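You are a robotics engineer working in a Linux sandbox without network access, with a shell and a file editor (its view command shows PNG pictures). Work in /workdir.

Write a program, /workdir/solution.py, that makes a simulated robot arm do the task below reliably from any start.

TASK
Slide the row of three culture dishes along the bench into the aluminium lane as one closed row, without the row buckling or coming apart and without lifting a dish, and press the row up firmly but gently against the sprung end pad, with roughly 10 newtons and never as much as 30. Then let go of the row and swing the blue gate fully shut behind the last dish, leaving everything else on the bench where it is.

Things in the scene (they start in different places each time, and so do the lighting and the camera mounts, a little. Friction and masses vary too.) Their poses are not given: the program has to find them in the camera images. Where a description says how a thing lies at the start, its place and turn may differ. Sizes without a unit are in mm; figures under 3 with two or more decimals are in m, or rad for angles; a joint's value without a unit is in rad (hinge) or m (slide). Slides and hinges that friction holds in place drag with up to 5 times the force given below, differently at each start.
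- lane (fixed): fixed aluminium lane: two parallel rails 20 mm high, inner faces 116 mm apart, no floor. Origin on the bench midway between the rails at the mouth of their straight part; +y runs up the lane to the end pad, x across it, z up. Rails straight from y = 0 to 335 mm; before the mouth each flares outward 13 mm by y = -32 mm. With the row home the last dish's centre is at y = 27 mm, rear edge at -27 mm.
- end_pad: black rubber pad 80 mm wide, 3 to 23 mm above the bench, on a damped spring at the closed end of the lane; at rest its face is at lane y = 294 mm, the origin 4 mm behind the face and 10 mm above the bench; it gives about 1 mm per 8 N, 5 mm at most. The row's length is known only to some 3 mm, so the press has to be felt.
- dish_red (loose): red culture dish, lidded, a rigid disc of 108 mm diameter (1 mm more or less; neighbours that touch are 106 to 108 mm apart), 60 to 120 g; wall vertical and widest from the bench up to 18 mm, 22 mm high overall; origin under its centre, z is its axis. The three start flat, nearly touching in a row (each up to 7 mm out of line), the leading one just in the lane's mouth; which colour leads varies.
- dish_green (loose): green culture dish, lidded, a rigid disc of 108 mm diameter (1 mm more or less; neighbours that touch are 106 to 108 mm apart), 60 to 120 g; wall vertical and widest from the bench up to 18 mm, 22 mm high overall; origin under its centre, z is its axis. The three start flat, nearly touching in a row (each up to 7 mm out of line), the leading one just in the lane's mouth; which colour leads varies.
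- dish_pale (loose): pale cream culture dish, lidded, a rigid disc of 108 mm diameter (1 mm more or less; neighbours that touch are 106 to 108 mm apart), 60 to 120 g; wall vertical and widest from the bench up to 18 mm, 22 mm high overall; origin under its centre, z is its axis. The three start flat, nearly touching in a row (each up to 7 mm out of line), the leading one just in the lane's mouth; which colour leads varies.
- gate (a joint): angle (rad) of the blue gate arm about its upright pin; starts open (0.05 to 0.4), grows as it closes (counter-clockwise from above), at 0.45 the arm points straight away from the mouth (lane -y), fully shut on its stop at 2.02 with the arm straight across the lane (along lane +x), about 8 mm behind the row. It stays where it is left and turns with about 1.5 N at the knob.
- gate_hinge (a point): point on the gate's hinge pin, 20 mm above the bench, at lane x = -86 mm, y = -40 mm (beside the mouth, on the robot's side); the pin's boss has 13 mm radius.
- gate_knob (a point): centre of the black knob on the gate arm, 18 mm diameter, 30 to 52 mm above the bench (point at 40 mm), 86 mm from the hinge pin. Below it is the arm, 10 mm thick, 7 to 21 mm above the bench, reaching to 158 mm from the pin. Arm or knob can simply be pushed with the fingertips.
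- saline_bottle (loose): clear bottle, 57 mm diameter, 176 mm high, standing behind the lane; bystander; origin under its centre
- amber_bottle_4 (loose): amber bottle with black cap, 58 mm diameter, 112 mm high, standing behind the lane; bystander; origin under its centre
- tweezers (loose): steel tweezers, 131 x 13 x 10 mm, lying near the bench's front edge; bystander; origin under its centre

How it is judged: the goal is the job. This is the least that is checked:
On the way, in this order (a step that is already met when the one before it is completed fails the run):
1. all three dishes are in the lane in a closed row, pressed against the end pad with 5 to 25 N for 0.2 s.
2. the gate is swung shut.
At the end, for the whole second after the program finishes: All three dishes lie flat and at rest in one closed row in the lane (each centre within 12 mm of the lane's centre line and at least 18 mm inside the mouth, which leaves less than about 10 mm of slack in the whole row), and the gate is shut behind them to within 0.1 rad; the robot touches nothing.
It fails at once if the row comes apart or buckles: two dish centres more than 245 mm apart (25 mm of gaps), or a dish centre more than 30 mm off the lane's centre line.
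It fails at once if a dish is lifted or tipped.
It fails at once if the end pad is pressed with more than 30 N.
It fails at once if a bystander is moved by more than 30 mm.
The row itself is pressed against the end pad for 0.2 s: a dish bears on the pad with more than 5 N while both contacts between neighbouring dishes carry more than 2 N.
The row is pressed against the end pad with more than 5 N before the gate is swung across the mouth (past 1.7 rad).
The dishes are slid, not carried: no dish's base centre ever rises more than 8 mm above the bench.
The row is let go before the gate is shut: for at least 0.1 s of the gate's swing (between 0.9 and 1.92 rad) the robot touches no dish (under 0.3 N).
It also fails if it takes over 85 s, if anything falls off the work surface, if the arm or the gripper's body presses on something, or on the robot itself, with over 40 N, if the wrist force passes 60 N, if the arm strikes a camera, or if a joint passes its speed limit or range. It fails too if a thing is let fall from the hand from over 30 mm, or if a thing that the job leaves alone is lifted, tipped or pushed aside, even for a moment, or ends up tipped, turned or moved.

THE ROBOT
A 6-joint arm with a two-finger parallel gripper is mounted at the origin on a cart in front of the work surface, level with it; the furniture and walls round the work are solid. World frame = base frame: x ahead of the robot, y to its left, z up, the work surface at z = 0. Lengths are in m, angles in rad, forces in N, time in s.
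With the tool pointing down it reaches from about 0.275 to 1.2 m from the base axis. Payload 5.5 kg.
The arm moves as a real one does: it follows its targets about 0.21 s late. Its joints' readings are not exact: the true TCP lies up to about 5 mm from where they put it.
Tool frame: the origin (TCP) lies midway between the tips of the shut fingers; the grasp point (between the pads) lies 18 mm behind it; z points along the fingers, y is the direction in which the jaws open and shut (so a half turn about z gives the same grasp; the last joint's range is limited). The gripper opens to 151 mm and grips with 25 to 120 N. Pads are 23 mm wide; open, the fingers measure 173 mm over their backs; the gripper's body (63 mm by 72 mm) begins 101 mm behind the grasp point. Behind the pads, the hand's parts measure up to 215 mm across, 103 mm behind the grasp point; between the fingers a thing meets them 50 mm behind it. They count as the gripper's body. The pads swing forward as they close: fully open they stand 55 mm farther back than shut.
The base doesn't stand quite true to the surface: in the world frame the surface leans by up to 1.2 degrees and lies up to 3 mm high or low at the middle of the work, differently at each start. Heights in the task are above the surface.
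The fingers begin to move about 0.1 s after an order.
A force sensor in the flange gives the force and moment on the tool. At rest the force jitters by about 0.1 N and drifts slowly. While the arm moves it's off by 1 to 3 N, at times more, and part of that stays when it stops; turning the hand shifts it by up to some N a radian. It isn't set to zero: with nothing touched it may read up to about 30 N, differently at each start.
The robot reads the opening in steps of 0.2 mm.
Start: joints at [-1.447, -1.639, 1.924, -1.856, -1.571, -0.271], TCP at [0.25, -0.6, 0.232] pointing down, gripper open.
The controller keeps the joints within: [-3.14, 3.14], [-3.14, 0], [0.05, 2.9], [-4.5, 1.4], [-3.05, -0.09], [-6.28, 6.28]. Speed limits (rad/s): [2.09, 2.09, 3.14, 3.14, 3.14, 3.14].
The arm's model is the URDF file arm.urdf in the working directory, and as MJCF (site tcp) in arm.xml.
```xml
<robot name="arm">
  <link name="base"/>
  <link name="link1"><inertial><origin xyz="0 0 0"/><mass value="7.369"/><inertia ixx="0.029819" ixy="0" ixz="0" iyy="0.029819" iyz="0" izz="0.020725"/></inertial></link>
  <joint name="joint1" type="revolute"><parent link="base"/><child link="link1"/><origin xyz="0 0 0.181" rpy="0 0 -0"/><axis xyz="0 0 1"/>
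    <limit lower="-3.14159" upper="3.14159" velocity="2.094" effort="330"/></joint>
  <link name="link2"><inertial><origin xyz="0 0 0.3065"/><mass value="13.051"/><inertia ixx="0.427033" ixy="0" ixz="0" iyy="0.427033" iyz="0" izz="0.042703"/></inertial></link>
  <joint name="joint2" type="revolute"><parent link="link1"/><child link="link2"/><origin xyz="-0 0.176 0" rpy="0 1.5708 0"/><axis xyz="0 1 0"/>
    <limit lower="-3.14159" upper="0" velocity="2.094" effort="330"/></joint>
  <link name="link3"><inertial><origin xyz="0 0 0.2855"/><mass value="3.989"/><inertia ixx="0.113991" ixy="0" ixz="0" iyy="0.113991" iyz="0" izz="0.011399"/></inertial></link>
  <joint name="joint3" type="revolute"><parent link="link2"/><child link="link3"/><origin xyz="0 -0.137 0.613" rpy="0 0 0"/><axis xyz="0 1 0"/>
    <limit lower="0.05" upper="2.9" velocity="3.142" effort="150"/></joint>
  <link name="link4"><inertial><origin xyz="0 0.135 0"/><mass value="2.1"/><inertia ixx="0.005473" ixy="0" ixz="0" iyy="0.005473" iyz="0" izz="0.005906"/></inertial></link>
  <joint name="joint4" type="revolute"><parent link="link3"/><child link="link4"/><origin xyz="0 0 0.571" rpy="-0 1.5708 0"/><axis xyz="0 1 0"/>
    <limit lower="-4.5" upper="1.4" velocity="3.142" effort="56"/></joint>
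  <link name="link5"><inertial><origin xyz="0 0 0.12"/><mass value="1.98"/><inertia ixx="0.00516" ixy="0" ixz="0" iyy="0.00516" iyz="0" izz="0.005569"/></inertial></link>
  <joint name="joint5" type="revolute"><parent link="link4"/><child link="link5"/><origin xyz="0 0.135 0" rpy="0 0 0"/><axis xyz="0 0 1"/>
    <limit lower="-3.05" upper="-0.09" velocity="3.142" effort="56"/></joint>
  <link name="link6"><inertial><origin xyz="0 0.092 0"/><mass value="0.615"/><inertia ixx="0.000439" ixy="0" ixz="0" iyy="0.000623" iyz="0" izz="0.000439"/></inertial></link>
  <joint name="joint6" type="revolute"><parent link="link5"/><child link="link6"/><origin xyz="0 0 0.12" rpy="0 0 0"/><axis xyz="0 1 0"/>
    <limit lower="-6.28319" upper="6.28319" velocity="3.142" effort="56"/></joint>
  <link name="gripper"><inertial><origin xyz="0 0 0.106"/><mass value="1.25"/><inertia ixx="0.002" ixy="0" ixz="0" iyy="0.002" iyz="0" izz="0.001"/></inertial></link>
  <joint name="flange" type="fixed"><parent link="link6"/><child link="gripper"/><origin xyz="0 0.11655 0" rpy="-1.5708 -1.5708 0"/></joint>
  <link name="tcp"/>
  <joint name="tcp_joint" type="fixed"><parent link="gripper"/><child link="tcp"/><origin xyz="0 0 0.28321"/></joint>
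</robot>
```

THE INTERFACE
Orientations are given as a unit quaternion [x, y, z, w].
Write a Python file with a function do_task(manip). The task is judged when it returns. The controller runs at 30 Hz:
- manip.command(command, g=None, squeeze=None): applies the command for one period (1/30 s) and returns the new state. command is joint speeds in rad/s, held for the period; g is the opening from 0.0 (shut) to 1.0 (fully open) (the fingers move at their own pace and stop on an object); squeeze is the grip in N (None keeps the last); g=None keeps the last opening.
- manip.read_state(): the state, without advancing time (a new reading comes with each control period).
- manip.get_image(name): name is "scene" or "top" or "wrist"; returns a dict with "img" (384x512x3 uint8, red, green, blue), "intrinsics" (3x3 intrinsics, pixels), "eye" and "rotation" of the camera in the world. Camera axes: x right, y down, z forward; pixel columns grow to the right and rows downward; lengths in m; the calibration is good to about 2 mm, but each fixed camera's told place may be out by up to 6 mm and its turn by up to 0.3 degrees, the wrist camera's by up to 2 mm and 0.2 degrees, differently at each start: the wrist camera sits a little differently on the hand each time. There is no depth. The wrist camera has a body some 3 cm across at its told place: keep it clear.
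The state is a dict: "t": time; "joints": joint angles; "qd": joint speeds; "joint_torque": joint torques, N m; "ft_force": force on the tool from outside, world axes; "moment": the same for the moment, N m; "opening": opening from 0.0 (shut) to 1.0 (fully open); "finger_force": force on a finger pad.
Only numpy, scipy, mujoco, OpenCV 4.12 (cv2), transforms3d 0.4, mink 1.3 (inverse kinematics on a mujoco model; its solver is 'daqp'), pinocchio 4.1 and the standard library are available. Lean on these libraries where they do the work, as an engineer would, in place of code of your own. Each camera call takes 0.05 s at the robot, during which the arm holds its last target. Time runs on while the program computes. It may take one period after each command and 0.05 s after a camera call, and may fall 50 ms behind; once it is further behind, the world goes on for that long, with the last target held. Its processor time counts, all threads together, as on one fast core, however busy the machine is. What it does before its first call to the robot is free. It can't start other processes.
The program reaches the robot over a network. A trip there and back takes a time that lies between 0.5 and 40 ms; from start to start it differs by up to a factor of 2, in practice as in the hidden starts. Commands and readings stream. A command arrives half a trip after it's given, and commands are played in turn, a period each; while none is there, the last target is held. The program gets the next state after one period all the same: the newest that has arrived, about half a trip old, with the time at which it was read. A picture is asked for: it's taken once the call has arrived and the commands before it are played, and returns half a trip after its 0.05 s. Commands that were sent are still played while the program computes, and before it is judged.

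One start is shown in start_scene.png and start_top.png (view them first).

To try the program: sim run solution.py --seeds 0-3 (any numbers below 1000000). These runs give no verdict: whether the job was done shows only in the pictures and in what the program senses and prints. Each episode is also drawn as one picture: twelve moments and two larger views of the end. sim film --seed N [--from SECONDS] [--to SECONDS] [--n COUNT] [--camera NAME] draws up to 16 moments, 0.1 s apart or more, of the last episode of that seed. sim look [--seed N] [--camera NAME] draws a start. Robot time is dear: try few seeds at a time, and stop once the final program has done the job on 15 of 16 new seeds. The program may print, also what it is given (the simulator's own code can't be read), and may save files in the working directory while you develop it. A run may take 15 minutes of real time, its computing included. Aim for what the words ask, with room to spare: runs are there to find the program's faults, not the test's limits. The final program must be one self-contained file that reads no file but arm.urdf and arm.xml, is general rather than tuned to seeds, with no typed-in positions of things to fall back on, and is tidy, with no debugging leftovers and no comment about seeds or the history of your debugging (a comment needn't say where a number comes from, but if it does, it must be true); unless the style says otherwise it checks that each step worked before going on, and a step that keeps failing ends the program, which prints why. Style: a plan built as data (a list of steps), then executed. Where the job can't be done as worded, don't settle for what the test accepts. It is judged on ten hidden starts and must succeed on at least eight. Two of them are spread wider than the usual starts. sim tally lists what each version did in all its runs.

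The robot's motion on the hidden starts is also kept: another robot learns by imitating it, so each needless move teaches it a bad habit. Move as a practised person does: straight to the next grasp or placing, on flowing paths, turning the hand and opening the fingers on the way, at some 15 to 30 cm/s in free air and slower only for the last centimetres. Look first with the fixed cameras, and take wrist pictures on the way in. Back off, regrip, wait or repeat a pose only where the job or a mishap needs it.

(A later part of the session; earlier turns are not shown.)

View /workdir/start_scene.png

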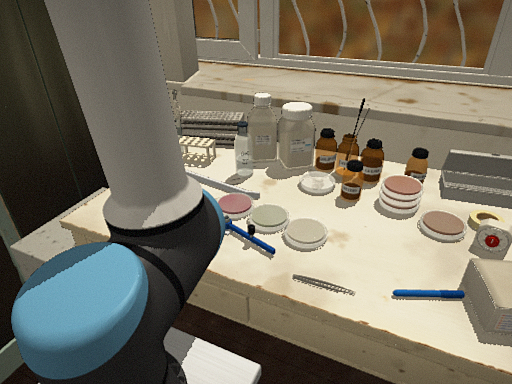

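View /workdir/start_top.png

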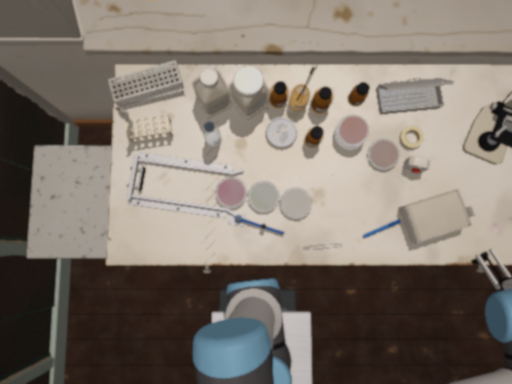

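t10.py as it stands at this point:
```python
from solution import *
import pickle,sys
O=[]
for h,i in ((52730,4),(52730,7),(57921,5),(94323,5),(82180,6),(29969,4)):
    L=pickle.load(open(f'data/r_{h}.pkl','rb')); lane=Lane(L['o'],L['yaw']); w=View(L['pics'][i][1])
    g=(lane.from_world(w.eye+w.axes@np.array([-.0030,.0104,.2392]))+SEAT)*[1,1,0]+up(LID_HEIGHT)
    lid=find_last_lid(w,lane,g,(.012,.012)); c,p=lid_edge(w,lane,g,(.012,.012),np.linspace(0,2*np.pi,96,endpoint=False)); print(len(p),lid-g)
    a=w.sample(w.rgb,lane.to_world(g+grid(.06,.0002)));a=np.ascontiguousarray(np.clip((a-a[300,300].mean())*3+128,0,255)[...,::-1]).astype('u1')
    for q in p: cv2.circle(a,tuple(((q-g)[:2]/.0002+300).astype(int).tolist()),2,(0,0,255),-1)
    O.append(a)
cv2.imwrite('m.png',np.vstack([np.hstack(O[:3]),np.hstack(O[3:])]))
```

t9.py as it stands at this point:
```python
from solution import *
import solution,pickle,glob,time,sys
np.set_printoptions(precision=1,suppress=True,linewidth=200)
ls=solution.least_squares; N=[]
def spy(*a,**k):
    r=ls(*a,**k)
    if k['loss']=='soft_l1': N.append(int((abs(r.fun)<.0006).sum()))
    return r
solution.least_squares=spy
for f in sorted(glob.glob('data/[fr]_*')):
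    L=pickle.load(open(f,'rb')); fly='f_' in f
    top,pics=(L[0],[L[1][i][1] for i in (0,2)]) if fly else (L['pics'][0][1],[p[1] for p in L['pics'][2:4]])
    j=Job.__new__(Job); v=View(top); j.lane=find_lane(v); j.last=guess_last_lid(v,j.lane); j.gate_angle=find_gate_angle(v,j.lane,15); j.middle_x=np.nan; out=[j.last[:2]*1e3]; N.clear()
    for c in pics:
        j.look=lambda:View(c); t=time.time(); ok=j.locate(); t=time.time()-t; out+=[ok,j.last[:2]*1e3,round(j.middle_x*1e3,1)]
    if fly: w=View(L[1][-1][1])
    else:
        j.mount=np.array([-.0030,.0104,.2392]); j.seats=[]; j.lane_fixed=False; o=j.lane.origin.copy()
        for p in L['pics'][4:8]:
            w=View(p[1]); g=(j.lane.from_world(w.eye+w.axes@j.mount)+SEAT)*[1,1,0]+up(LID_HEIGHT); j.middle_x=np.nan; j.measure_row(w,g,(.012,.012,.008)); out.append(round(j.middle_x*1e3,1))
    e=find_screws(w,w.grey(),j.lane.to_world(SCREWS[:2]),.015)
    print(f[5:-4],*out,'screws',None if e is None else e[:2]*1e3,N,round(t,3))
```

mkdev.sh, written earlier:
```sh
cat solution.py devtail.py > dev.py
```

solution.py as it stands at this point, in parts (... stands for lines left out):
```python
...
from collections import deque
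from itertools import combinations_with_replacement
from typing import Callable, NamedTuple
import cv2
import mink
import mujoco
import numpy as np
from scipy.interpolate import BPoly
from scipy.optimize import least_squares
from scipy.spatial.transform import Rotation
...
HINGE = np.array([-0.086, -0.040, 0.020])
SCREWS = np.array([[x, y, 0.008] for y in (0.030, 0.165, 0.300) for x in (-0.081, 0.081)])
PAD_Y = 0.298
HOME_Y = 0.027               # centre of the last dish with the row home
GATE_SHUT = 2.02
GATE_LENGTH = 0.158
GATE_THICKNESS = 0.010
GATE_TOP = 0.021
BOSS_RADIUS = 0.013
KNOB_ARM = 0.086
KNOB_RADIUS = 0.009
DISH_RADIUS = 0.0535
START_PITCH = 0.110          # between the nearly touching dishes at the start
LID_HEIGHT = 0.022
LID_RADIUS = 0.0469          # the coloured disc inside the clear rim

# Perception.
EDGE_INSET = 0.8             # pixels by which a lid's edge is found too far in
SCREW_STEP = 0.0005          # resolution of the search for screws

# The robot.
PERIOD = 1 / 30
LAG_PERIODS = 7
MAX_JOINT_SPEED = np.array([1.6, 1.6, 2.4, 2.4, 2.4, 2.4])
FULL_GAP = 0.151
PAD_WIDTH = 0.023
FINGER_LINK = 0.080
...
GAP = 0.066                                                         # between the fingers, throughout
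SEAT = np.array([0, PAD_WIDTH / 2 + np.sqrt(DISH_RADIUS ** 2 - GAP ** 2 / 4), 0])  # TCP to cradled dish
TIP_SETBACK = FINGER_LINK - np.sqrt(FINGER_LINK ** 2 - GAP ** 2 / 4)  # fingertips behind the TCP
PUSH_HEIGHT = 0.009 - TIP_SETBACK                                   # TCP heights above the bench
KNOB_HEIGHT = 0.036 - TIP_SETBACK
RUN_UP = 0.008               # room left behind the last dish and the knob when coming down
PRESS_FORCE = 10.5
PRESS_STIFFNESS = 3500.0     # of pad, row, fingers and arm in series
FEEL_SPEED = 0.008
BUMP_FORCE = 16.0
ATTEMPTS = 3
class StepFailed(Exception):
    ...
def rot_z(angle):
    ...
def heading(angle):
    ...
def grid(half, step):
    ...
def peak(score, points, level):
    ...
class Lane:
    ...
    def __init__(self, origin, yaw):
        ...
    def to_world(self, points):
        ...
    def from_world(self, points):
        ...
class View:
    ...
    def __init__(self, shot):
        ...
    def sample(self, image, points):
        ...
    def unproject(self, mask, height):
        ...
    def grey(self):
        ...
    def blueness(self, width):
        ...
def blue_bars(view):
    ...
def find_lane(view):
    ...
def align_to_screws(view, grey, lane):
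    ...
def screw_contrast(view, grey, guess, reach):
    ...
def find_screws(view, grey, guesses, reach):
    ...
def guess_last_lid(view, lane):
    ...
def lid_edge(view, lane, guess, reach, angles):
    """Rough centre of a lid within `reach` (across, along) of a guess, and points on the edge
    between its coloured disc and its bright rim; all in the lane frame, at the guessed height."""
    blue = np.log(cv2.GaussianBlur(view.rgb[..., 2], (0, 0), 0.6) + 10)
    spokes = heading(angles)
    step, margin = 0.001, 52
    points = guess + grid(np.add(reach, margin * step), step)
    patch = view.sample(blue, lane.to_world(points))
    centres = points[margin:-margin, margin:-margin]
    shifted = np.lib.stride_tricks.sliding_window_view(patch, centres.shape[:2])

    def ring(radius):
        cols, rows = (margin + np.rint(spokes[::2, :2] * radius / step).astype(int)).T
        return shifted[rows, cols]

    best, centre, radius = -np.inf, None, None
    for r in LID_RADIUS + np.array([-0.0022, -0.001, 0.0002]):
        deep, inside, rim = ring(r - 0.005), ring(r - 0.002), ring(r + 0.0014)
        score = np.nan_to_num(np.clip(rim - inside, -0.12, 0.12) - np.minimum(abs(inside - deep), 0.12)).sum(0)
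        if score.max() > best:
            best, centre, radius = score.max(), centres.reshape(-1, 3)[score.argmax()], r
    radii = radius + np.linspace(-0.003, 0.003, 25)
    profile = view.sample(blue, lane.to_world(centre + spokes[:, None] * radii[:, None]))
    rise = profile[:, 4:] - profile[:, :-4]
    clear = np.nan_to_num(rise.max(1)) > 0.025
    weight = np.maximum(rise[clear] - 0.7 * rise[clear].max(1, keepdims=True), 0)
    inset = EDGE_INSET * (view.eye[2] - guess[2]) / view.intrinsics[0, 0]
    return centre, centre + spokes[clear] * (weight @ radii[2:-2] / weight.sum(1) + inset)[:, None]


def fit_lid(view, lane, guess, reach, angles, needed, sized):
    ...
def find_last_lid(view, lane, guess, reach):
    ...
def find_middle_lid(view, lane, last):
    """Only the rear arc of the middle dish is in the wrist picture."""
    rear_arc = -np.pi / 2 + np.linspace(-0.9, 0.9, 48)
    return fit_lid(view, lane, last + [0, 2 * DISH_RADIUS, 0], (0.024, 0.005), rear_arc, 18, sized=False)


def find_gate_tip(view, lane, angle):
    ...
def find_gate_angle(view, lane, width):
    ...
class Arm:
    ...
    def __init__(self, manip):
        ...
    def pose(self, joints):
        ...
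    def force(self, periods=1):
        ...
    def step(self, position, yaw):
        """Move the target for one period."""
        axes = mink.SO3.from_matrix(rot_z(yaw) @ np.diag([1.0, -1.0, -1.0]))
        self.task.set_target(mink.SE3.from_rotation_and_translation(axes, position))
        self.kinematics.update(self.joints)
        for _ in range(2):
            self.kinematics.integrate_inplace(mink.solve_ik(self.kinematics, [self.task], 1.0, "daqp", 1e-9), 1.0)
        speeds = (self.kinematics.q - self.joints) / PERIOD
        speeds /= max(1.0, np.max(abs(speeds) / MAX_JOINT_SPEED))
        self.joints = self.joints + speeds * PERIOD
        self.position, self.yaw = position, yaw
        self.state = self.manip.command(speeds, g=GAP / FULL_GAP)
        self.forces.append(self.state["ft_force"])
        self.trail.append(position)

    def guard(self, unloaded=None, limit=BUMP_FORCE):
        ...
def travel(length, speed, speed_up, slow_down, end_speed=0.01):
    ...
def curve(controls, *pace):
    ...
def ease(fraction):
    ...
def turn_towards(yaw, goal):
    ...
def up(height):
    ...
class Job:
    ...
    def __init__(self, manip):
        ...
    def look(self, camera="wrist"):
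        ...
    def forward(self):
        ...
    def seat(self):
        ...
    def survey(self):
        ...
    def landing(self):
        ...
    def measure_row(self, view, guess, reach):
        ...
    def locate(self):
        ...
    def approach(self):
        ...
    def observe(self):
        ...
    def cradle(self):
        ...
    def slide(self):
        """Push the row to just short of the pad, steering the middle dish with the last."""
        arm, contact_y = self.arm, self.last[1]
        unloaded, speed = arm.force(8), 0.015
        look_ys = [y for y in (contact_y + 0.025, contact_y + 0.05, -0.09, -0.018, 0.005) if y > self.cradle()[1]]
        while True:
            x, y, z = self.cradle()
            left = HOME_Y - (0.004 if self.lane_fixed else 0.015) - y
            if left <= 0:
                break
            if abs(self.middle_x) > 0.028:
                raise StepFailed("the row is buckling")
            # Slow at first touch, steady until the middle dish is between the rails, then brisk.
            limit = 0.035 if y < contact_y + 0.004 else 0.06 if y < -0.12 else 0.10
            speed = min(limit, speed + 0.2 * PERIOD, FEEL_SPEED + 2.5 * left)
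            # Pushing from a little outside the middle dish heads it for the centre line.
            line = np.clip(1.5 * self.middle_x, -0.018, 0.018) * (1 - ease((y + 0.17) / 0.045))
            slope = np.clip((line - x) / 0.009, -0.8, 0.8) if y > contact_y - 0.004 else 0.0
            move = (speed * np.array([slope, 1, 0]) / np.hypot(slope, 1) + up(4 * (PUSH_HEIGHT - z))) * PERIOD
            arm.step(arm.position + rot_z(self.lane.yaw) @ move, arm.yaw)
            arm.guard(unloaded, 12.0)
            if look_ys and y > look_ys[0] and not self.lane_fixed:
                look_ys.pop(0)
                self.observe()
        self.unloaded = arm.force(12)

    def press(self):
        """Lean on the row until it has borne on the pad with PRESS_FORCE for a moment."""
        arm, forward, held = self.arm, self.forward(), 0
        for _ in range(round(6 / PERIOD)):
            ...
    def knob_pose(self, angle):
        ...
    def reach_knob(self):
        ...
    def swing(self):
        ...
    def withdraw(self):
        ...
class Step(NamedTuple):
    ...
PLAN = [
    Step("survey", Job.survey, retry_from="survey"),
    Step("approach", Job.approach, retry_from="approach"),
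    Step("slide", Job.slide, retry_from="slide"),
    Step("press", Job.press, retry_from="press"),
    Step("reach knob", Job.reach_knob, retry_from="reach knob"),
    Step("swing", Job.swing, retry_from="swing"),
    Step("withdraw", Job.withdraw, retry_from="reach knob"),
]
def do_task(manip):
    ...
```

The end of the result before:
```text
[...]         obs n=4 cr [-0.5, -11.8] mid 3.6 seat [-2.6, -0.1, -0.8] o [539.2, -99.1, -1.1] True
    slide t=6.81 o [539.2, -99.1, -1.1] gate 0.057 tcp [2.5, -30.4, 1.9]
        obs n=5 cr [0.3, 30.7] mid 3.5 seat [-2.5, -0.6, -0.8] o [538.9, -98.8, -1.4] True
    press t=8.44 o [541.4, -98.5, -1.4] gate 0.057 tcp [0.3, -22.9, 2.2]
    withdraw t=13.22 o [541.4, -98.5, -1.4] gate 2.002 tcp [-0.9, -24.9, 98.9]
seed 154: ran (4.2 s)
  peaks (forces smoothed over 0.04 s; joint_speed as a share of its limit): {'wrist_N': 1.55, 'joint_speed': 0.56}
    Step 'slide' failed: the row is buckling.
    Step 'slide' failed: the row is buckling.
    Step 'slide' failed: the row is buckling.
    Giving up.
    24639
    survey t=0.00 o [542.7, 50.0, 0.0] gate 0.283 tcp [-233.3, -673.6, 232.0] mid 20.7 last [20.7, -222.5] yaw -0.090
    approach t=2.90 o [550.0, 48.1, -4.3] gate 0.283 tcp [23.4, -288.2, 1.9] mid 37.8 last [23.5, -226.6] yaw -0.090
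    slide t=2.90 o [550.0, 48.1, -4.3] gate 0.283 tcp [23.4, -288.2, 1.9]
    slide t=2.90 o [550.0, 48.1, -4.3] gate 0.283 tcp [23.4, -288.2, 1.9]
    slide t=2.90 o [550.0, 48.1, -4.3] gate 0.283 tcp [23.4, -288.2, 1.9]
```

```bash
cd /workdir; cat > t10.py <<'E'
from solution import *
import pickle,sys
O=[]
for h,i in ((27572,3),(27572,4),(27572,6),(24639,2),(24639,3),(34563,4)):
    L=pickle.load(open(f'data/r_{h}.pkl','rb')); a=L['pics'][i][1]['img'][:230,100:400,::-1]
    O.append(np.clip(cv2.resize(a,None,fx=2.2,fy=2.2,interpolation=cv2.INTER_CUBIC)*1.5,0,255).astype('u1'))
cv2.imwrite('m.png',np.vstack([np.hstack(O[:3]),np.hstack(O[3:])]))
E
python t10.py
```

View /workdir/m.png

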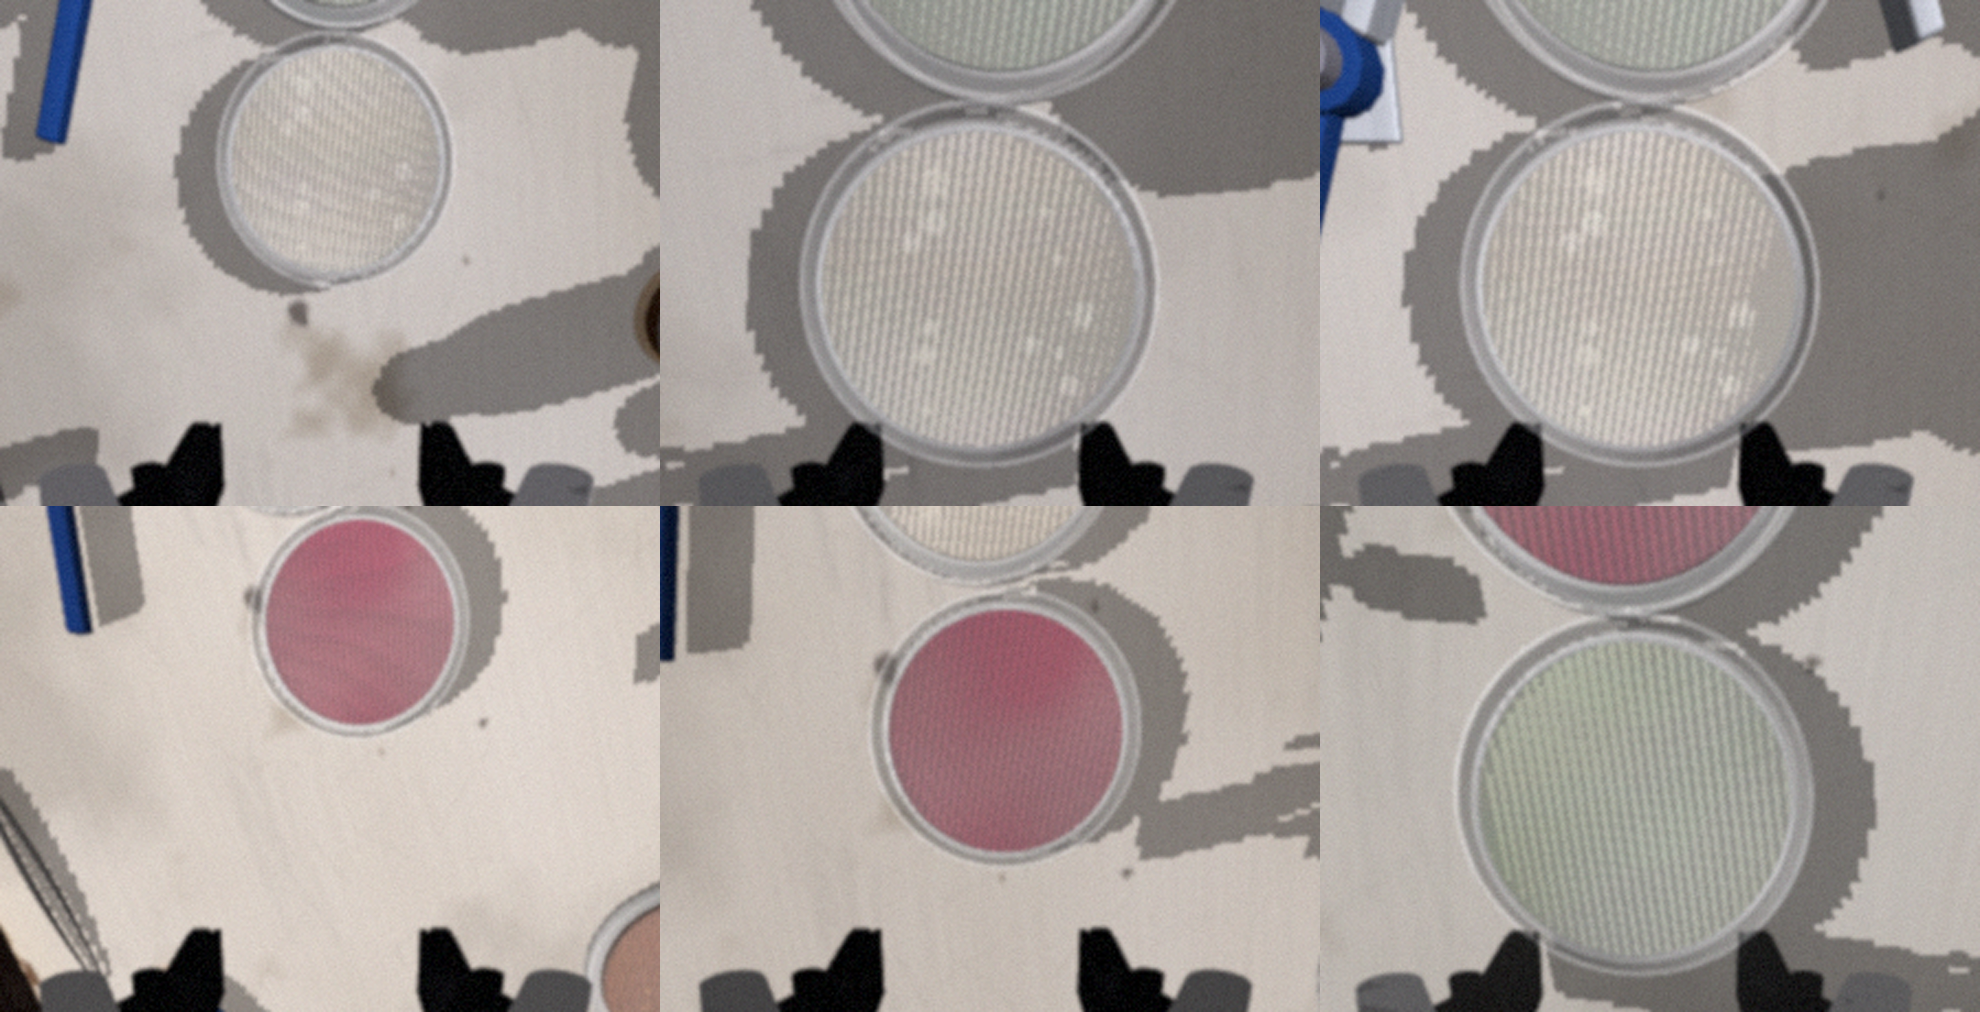

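```bash
cd /workdir; python - <<'E'
s=open('solution.py').read()
def rep(a,b):
    global s
    assert s.count(a)==1,a
    s=s.replace(a,b)
rep("    blue = np.log(cv2.GaussianBlur(view.rgb[..., 2], (0, 0), 0.6) + 10)\n","    blue = np.log(cv2.GaussianBlur(view.rgb, (0, 0), SG) + 10) @ np.float32([-AL / 2, -AL / 2, 1])\n")
rep("np.clip(rim - inside, -0.12, 0.12) - np.minimum(abs(inside - deep), 0.12)","np.clip(rim - inside, -CP, CP) - np.minimum(abs(inside - deep), CP)")
rep("> 0.025\n","> TH\n")
open('sol_dbg.py','w').write(s)
E
cat > t13.py <<'E'
from sol_dbg import *
import sol_dbg as S,pickle,glob,sys
np.set_printoptions(precision=1,suppress=True,linewidth=250)
ls=S.least_squares; N=[]
def spy(*a,**k):
    r=ls(*a,**k); N.append(int((abs(r.fun)<.0006).sum())); return r
S.least_squares=spy
D=[]
for f in sorted(glob.glob('data/r_*')):
    L=pickle.load(open(f,'rb')); v=View(L['pics'][0][1]); lane=find_lane(v); g=guess_last_lid(v,lane); ga=find_gate_angle(v,lane,15)
    V=[View(p[1]) for p in L['pics'][2:8]]; lane.origin+=find_gate_tip(V[1],lane,ga); lane.origin[2]=L['o'][2]
    for i,w in enumerate(V):
        D.append((f[7:-4],i,w,lane,g if i<2 else (lane.from_world(w.eye+w.axes@np.array([-.0030,.0104,.2392]))+SEAT)*[1,1,0]+up(LID_HEIGHT),(.028,.016) if i<2 else (.012,.012)))
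res={}
for cfg in ((0,.6,.12,.025),(.6,.8,.06,.012),(.8,.8,.05,.01),(.8,1.1,.05,.008),(.9,1.,.04,.008),(1,.8,.04,.008),(1,1.1,.04,.008)):
    S.AL,S.SG,S.CP,S.TH=cfg; R=[]
    for h,i,w,lane,g,re in D:
        N.clear(); l=find_last_lid(w,lane,g,re); n=N[-1] if N else 0; m=None; N.clear()
        if l is not None:
            l2=Lane(lane.origin+up(l[2]-LID_HEIGHT),lane.yaw); m=find_middle_lid(w,l2,l*[1,1,0]+up(LID_HEIGHT))
        R.append([n,N[-1] if N else 0,*(l*1e3 if l is not None else [np.nan]*3),m[0]*1e3 if m is not None else np.nan])
    R=np.array(R); res[cfg]=R; I=np.array([d[1] for d in D]); R0=list(res.values())[0]
    print(cfg,'last n',np.sort(R[I>0,0])[:8],'first',np.sort(R[I==0,0])[:5],'mid n',np.sort(R[I>0,1])[:8],'dz',np.array([np.nanmedian((R-R0)[I==k,4]) for k in (0,1,2)]),np.nanmax(abs(R-R0)[:,4]).round(1))
M=np.array([r[:,5] for r in res.values()]).T
for d,m in zip(D,M):
    if (np.nanmax(m)-np.nanmin(m)>1.5 if np.isfinite(m).any() else False) or (d[1]>0 and np.isnan(m).any()): print(d[:2],m)
E
python t13.py
```

```text
(0, 0.6, 0.12, 0.025) last n [31. 45. 45. 55. 60. 67. 67. 67.] first [ 0. 59. 66. 69. 72.] mid n [ 0. 24. 30. 33. 33. 36. 36. 37.] dz [0. 0. 0.] 0.0
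(0.6, 0.8, 0.06, 0.012) last n [62. 66. 67. 68. 69. 70. 70. 72.] first [52. 65. 66. 68. 79.] mid n [24. 33. 33. 34. 36. 36. 38. 38.] dz [-1.  -0.7 -0.3] 3.1
(0.8, 0.8, 0.05, 0.01) last n [69. 70. 73. 74. 75. 75. 77. 77.] first [58. 62. 69. 74. 78.] mid n [22. 33. 34. 36. 37. 37. 37. 40.] dz [-1.4 -0.9 -0.4] 3.1
(0.8, 1.1, 0.05, 0.008) last n [67. 69. 73. 74. 75. 75. 75. 76.] first [60. 63. 68. 76. 79.] mid n [ 0. 34. 35. 37. 37. 38. 39. 39.] dz [-2.5 -1.7 -0.7] 5.1
(0.9, 1.0, 0.04, 0.008) last n [70. 71. 74. 74. 76. 76. 77. 78.] first [49. 66. 70. 71. 76.] mid n [ 0. 18. 28. 29. 34. 37. 37. 37.] dz [-2.4 -1.6 -0.7] 4.7
(1, 0.8, 0.04, 0.008) last n [64. 68. 71. 73. 74. 74. 74. 75.] first [ 0.  0. 46. 58. 65.] mid n [ 0.  0. 12. 21. 23. 24. 26. 27.] dz [-1.9 -1.7 -0.9] 4.1
(1, 1.1, 0.04, 0.008) last n [54. 56. 61. 61. 62. 65. 68. 69.] first [ 0.  0.  0. 48. 58.] mid n [ 0.  0.  0. 16. 16. 18. 18. 20.] dz [-2.2 -2.3 -1. ] 5.8
('24639', 1) [36.  12.4 12.4 12.4 12.4 12.5 12.6]
('27572', 1) [-5.7 -5.6 -5.7  nan  nan  nan  nan]
('27572', 4) [nan 3.4 3.4 3.4 3.4 3.4 3.4]
('33249', 0) [1.6 1.6 1.6 3.  3.3 2.5 2.7]
('57921', 1) [-2.8 -2.8 -2.9 -2.8 -2.9  nan  nan]
('57921', 2) [0.8 0.8 0.8 0.8 0.8 0.8 nan]
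('57921', 3) [4.5 4.4 4.4 4.4 4.4 4.3 nan]
('97591', 1) [-5.2 -5.2 -5.2 -5.2 -5.1  nan  nan]
('9989', 1) [3.6 3.7 3.7 3.8 5.6 4.1 4.1]
```

```bash
cd /workdir; python - <<'E'
s=open('solution.py').read()
def rep(a,b):
    global s
    assert s.count(a)==1,a
    s=s.replace(a,b)
rep("    blue = np.log(cv2.GaussianBlur(view.rgb[..., 2], (0, 0), 0.6) + 10)\n","    # The rim is bluer than any of the discs, but not brighter in every light.\n    blue = np.log(cv2.GaussianBlur(view.rgb, (0, 0), 0.8) + 10) @ np.float32([-0.35, -0.35, 1])\n")
rep("np.clip(rim - inside, -0.12, 0.12) - np.minimum(abs(inside - deep), 0.12)","np.clip(rim - inside, -0.05, 0.05) - np.minimum(abs(inside - deep), 0.05)")
rep("> 0.025\n","> 0.011\n")
rep("and its bright rim","and its clear rim")
rep("EDGE_INSET = 0.8 ","EDGE_INSET = 0.95")
rep("(0.024, 0.005)","(0.022, 0.005)")
rep("""            if abs(self.middle_x) > 0.028:
                raise StepFailed("the row is buckling")
""","")
rep("""                look_ys.pop(0)
                self.observe()
""","""                look_ys.pop(0)
                self.observe()
            for _ in range(2):
                if abs(self.middle_x) > BUCKLED:
                    self.observe()
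            if abs(self.middle_x) > BUCKLED:
                raise StepFailed("the row has buckled")
""".replace("""            for _ in range(2):
                if abs(self.middle_x) > BUCKLED:
                    self.observe()
            if abs(self.middle_x) > BUCKLED:
                raise""","""                if abs(self.middle_x) > 0.03:
                    raise"""))
open('solution.py','w').write(s)
E
python t9.py | cut -c1-230; sh mkdev.sh; for s in 140 154 156 110 111 135; do sim run dev.py --seeds $s; done | grep -vE "drawn|^1 run|printed|reach knob|swing"
```

```text
f_25911 [   1.8 -187.5] True [  -4.  -189.3] nan True [  -3.8 -189.4] 1.0 screws [ 0.2 -0.9] [96, 96, 33] 0.031
f_26892 [  -0.7 -210.1] True [  -2.5 -211.9] 0.1 True [  -1.6 -211.5] 1.1 screws [ 1.6 -0.6] [96, 37, 96, 48] 0.032
f_40389 [  -3.2 -210.7] True [  -8.  -212.3] -1.7 True [  -7.7 -212.7] -1.3 screws [ 1.  -0.9] [95, 35, 88, 48] 0.024
f_41177 [  -1.6 -184.5] True [  -1.9 -187. ] nan True [  -1.7 -188.3] -0.9 screws [ 0.3 -1.1] [95, 96, 40] 0.03
f_55506 [   3. -189.] True [   3.6 -190.1] nan True [   3.8 -190.8] 5.3 screws [ 0.6 -0.6] [96, 96, 38] 0.024
f_77021 [   0.8 -211.2] True [   0.7 -213. ] 5.9 True [   0. -213.] 3.6 screws [0.3 0.1] [96, 37, 94, 48] 0.027
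f_79310 [   2.5 -222.9] True [   7.5 -224. ] 4.2 True [   9.  -224.3] 5.7 screws [ 1.9 -0.5] [96, 48, 88, 48] 0.024
f_90528 [  -6.3 -196.7] True [ -13.2 -196.4] nan True [ -11.9 -197.3] -4.8 screws [ 0.1 -1.6] [96, 96, 48] 0.029
f_97591 [  -7.8 -207.4] True [  -8.8 -210.7] -4.5 True [  -8.  -210.8] -3.6 screws [ 0.  -2.2] [96, 27, 96, 48] 0.019
r_24639 [  20.7 -222.5] True [  22.  -225.6] nan True [  23.2 -226.5] 13.9 screws None [96, 96, 45] 0.018
r_27572 [   0.2 -204.1] True [ -13.8 -205.1] nan True [ -14.3 -205. ] -6.3 -4.3 -3.3 2.7 3.1 screws [-0.2 -0. ] [56, 73, 24, 75, 43, 73, 44, 69, 44, 74, 42] 0.017
r_29969 [  -3.4 -183.6] True [  -2.7 -185.1] nan True [  -1.9 -185.6] -2.3 -3.8 -7.5 -2.9 -2.6 screws [ 0.1 -0.3] [80, 96, 38, 83, 47, 82, 48, 85, 48, 88, 47] 0.021
r_31411 [  -5.1 -219.2] True [   0.6 -220.2] nan True [   1.1 -220.8] -2.5 -6.9 -11.6 -0.6 -1.7 screws [ 1.8 -0.3] [89, 96, 41, 89, 46, 86, 46, 91, 48, 89, 48] 0.021
r_33249 [  -2.2 -192.9] True [   3.1 -194. ] 1.3 True [   3.4 -193.6] 2.6 2.9 4.3 7.0 6.7 screws [ 2.5 -1.1] [96, 35, 96, 40, 96, 43, 96, 43, 96, 45, 96, 43] 0.02
r_34563 [   2.2 -206.7] True [   7.7 -209.8] 2.4 True [   6.7 -209.5] 1.2 -2.0 -2.2 3.2 3.4 screws [ 0.5 -2. ] [95, 33, 96, 48, 88, 45, 91, 46, 90, 46, 85, 45] 0.02
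r_41177 [  -1.6 -184.5] True [  -2.3 -186. ] nan True [   0.2 -187.9] 0.9 1.2 0.3 0.7 1.1 screws [ 1.9 -1.4] [67, 96, 41, 96, 46, 96, 45, 96, 45, 96, 44] 0.021
r_43678 [   6.3 -185.7] True [   8.6 -187. ] 5.2 True [   7.6 -186.2] 5.1 4.9 3.5 1.0 -0.9 screws [ 0.9 -0.5] [96, 22, 96, 44, 96, 46, 96, 46, 96, 46, 96, 45] 0.025
r_52730 [ -13.  -210.4] True [ -18.7 -211.4] nan True [ -17.  -212.1] -11.1 -10.1 -12.5 -2.3 -2.0 screws None [96, 96, 42, 67, 42, 69, 44, 70, 44, 74, 44] 0.021
r_57921 [  -4.2 -187.1] True [ -11.  -186.9] nan True [ -10.4 -187.3] -2.2 1.5 5.1 5.3 2.0 screws [-0.1 -0.3] [85, 93, 39, 73, 46, 74, 46, 72, 46, 69, 46] 0.032
r_68312 [   6.2 -225.6] True [   7.3 -227.2] nan True [   5.8 -227.4] 5.5 5.5 5.5 3.6 4.1 screws [ 1.2 -0.2] [79, 96, 38, 92, 46, 92, 46, 92, 46, 89, 46] 0.023
r_69762 [   0.2 -215.9] True [ -14.2 -215.1] nan True [ -12.9 -215.9] -4.5 -2.0 0.7 3.3 3.4 screws [-0.1  0.6] [93, 96, 45, 82, 44, 84, 44, 85, 44, 84, 44] 0.032
r_82180 [  -0.  -203.5] True [  -0.7 -204.5] -1.3 True [  -0.  -204.6] -1.0 -2.8 -4.2 -4.1 -2.5 screws [-0.1 -0.4] [96, 23, 96, 48, 86, 42, 86, 44, 81, 44, 88, 42] 0.029
r_90528 [  -6.3 -196.7] True [ -13.1 -195.2] nan True [ -11.4 -197.2] -4.5 -3.3 -0.8 1.4 -0.1 screws [ 0.8 -0.5] [64, 96, 33, 96, 48, 96, 48, 96, 48, 96, 48] 0.027
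r_94323 [  -1.7 -218.4] True [  -8.  -219.4] nan True [  -8.8 -219.4] -1.0 1.4 8.2 2.8 2.8 screws [-0.4  0.6] [83, 96, 38, 74, 44, 75, 44, 76, 44, 76, 44] 0.028
r_97591 [  -7.8 -207.4] True [  -8.4 -209. ] nan True [  -8.2 -210.7] -4.2 -3.1 -2.5 -1.2 -1.0 screws None [68, 96, 33, 96, 44, 96, 44, 96, 44, 96, 44] 0.028
r_9989 [  -6.4 -189.3] True [  -5.1 -192.1] nan True [  -6.7 -191.5] 1.3 8.7 10.7 3.9 3.4 screws [-0.1 -1. ] [96, 96, 46, 96, 46, 96, 44, 96, 47, 96, 46] 0.026
seed 140: ran (14.94 s)
  peaks (forces smoothed over 0.04 s; joint_speed as a share of its limit): {'wrist_N': 10.56, 'joint_speed': 0.49}
    The row is pressed home and the gate is shut.
    27572
    survey t=0.00 o [557.9, 120.8, 0.0] gate 0.092 tcp [-250.5, -742.7, 232.0] mid 0.2 last [0.2, -204.1] yaw -0.078
    approach t=3.13 o [564.9, 120.5, 0.5] gate 0.092 tcp [-14.3, -266.4, 1.9] mid -7.2 last [-14.4, -204.8] yaw -0.078
        obs n=1 cr [-10.9, -177.0] mid -4.5 seat [-0.9, 1.0, -0.3] o [564.9, 120.5, 0.3] False
        obs n=2 cr [-5.9, -151.6] mid -1.7 seat [-1.0, 1.1, -0.5] o [564.9, 120.5, -0.1] False
        obs n=3 cr [-1.0, -83.9] mid 3.8 seat [-1.0, 1.1, -0.9] o [564.9, 120.5, -0.9] False
        obs n=4 cr [0.2, -14.8] mid 4.8 seat [-1.0, 1.0, -0.4] o [564.7, 120.3, -1.0] True
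    slide t=7.20 o [564.7, 120.3, -1.0] gate 0.092 tcp [1.0, -31.5, 1.9]
        obs n=5 cr [0.2, 30.2] mid 5.3 seat [-1.0, 0.4, -1.0] o [564.6, 120.7, -2.0] True
    press t=8.83 o [565.5, 119.6, -2.0] gate 0.092 tcp [0.2, -23.4, 2.8]
    withdraw t=13.59 o [565.5, 119.6, -2.0] gate 2.011 tcp [-0.9, -24.9, 98.9]
seed 154: ran (14.84 s)
  peaks (forces smoothed over 0.04 s; joint_speed as a share of its limit): {'wrist_N': 10.73, 'joint_speed': 0.56}
    The row is pressed home and the gate is shut.
    24639
    survey t=0.00 o [542.7, 50.0, 0.0] gate 0.283 tcp [-233.3, -673.6, 232.0] mid 20.7 last [20.7, -222.5] yaw -0.090
    approach t=2.90 o [550.1, 48.1, -3.9] gate 0.283 tcp [23.4, -288.1, 1.9] mid 14.0 last [23.4, -226.5] yaw -0.090
        obs n=1 cr [18.1, -199.1] mid 11.4 seat [-0.9, -0.0, -0.3] o [550.1, 48.1, -4.1] False
        obs n=2 cr [17.1, -173.2] mid 8.8 seat [-0.9, -0.1, -0.1] o [550.1, 48.1, -4.0] False
        obs n=3 cr [-0.9, -86.5] mid -1.8 seat [-0.9, -0.1, 0.4] o [550.1, 48.1, -3.4] False
        obs n=4 cr [-2.6, -13.9] mid -1.6 seat [-0.9, -0.1, 0.4] o [552.7, 47.5, -3.0] True
    slide t=7.37 o [552.7, 47.5, -3.0] gate 0.283 tcp [0.8, -30.4, 1.9]
        obs n=5 cr [-0.0, 31.2] mid -3.7 seat [-0.8, -0.5, 0.3] o [552.7, 47.5, -2.6] True
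    press t=9.03 o [553.6, 47.5, -2.6] gate 0.283 tcp [-0.0, -22.4, 1.5]
    withdraw t=13.49 o [553.6, 47.5, -2.6] gate 2.001 tcp [-0.5, -26.3, 98.9]
seed 156: ran (14.57 s)
  peaks (forces smoothed over 0.04 s; joint_speed as a share of its limit): {'wrist_N': 11.25, 'joint_speed': 0.6}
    The row is pressed home and the gate is shut.
    47133
    survey t=0.00 o [570.2, -36.6, 0.0] gate 0.206 tcp [-246.0, -599.5, 232.0] mid -3.3 last [-3.3, -193.6] yaw -0.127
    approach t=2.77 o [572.4, -26.6, 2.1] gate 0.206 tcp [-5.5, -258.5, 1.9] mid -2.1 last [-5.5, -196.9] yaw -0.127
        obs n=1 cr [-3.2, -168.1] mid -1.1 seat [-1.0, 0.1, 0.2] o [572.4, -26.6, 2.3] False
        obs n=2 cr [-1.1, -144.2] mid 0.4 seat [-1.0, 0.1, 0.0] o [572.4, -26.6, 2.2] False
        obs n=3 cr [-1.0, -84.8] mid 3.4 seat [-0.9, 0.1, -0.3] o [572.4, -26.6, 1.9] False
        obs n=4 cr [-1.6, -11.3] mid 4.7 seat [-0.9, 0.0, -0.4] o [573.8, -28.6, 1.6] True
    slide t=6.67 o [573.8, -28.6, 1.6] gate 0.206 tcp [0.9, -30.5, 1.9]
        obs n=5 cr [0.4, 32.2] mid 3.7 seat [-0.9, -0.6, -0.7] o [573.5, -28.2, 1.1] True
    press t=8.54 o [574.3, -28.4, 1.1] gate 0.206 tcp [0.4, -21.4, 2.4]
    withdraw t=13.22 o [574.3, -28.4, 1.1] gate 2.022 tcp [-1.0, -24.7, 98.9]
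seed 110: ran (14.41 s)
  peaks (forces smoothed over 0.04 s; joint_speed as a share of its limit): {'wrist_N': 10.89, 'joint_speed': 0.6}
    The row is pressed home and the gate is shut.
    78011
    survey t=0.00 o [545.7, -8.8, -0.0] gate 0.302 tcp [-294.5, -591.7, 232.0] mid -5.0 last [-5.0, -188.7] yaw -0.002
    approach t=2.87 o [561.0, -7.4, 0.1] gate 0.302 tcp [-9.9, -252.2, 1.9] mid -5.4 last [-9.8, -190.5] yaw -0.002
        obs n=1 cr [-8.0, -161.7] mid -5.1 seat [-1.4, -0.1, -0.8] o [561.0, -7.4, -0.6] False
        obs n=2 cr [-3.6, -138.1] mid -3.7 seat [-1.4, -0.2, -0.4] o [561.0, -7.4, -0.5] False
        obs n=3 cr [-1.4, -85.2] mid -0.5 seat [-1.3, -0.2, 0.1] o [561.0, -7.4, -0.2] False
        obs n=4 cr [-0.3, -12.9] mid 0.4 seat [-1.4, -0.2, 0.2] o [561.3, -8.0, 0.2] True
    slide t=6.67 o [561.3, -8.0, 0.2] gate 0.302 tcp [1.4, -30.4, 1.9]
        obs n=5 cr [0.4, 31.3] mid 0.2 seat [-1.4, -0.7, -0.1] o [560.9, -7.9, 0.4] True
    press t=8.47 o [562.3, -7.7, 0.4] gate 0.302 tcp [0.4, -22.3, 1.7]
    withdraw t=13.06 o [562.3, -7.7, 0.4] gate 2.022 tcp [-0.9, -24.9, 98.9]
seed 111: ran (14.84 s)
  peaks (forces smoothed over 0.04 s; joint_speed as a share of its limit): {'wrist_N': 14.27, 'joint_speed': 0.58}
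    The row is pressed home and the gate is shut.
    76216
    survey t=0.00 o [531.6, 59.2, 0.0] gate 0.282 tcp [-309.4, -646.6, 232.0] mid 4.6 last [4.6, -222.2] yaw 0.043
    approach t=2.97 o [534.4, 65.6, 3.3] gate 0.282 tcp [6.1, -286.6, 1.9] mid 5.8 last [6.1, -225.0] yaw 0.043
        obs n=1 cr [8.7, -197.1] mid 5.6 seat [-0.2, -0.5, -0.4] o [534.4, 65.6, 3.0] False
        obs n=2 cr [8.4, -171.1] mid 5.1 seat [-0.2, -0.5, -0.4] o [534.4, 65.6, 2.8] False
        obs n=3 cr [-0.2, -86.9] mid -0.6 seat [-0.2, -0.5, -0.5] o [534.4, 65.6, 2.3] False
        obs n=4 cr [-2.4, -15.0] mid -0.2 seat [-0.2, -0.5, -0.7] o [536.8, 66.0, 1.7] True
    slide t=7.37 o [536.8, 66.0, 1.7] gate 0.282 tcp [0.2, -30.0, 1.9]
        obs n=5 cr [-0.0, 29.9] mid -1.4 seat [-0.1, -1.0, -0.7] o [536.8, 66.3, 1.2] True
    press t=8.97 o [537.0, 66.8, 1.2] gate 0.282 tcp [-0.0, -23.7, 2.4]
    withdraw t=13.49 o [537.0, 66.8, 1.2] gate 2.009 tcp [-0.7, -25.7, 98.9]
seed 135: ran (15.21 s)
  peaks (forces smoothed over 0.04 s; joint_speed as a share of its limit): {'wrist_N': 11.32, 'joint_speed': 0.62}
    The row is pressed home and the gate is shut.
    28465
    survey t=0.00 o [546.7, 2.5, 0.0] gate 0.277 tcp [-382.9, -551.8, 232.0] mid -2.8 last [-2.8, -218.8] yaw 0.149
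    approach t=2.93 o [550.8, 7.0, 0.7] gate 0.277 tcp [-2.5, -284.1, 1.9] mid 3.5 last [-2.5, -222.5] yaw 0.149
        obs n=1 cr [5.0, -193.9] mid 6.0 seat [-1.4, -0.4, -0.3] o [550.8, 7.0, 0.4] False
        obs n=2 cr [8.8, -170.4] mid 8.5 seat [-1.4, -0.4, -0.4] o [550.8, 7.0, 0.1] False
        obs n=3 cr [-1.4, -85.4] mid 4.3 seat [-1.3, -0.5, -1.0] o [550.8, 7.0, -0.8] False
        obs n=4 cr [-2.0, -11.6] mid 5.5 seat [-1.4, -0.4, -1.8] o [553.1, 5.4, -2.5] True
    slide t=7.34 o [553.1, 5.4, -2.5] gate 0.277 tcp [1.3, -30.0, 1.9]
        obs n=5 cr [0.1, 32.2] mid 5.3 seat [-1.4, -1.0, -1.6] o [552.9, 5.6, -3.8] True
    press t=9.21 o [554.2, 6.2, -3.8] gate 0.277 tcp [0.1, -21.4, 3.2]
    withdraw t=13.86 o [554.2, 6.2, -3.8] gate 2.010 tcp [-1.0, -24.7, 98.9]
```

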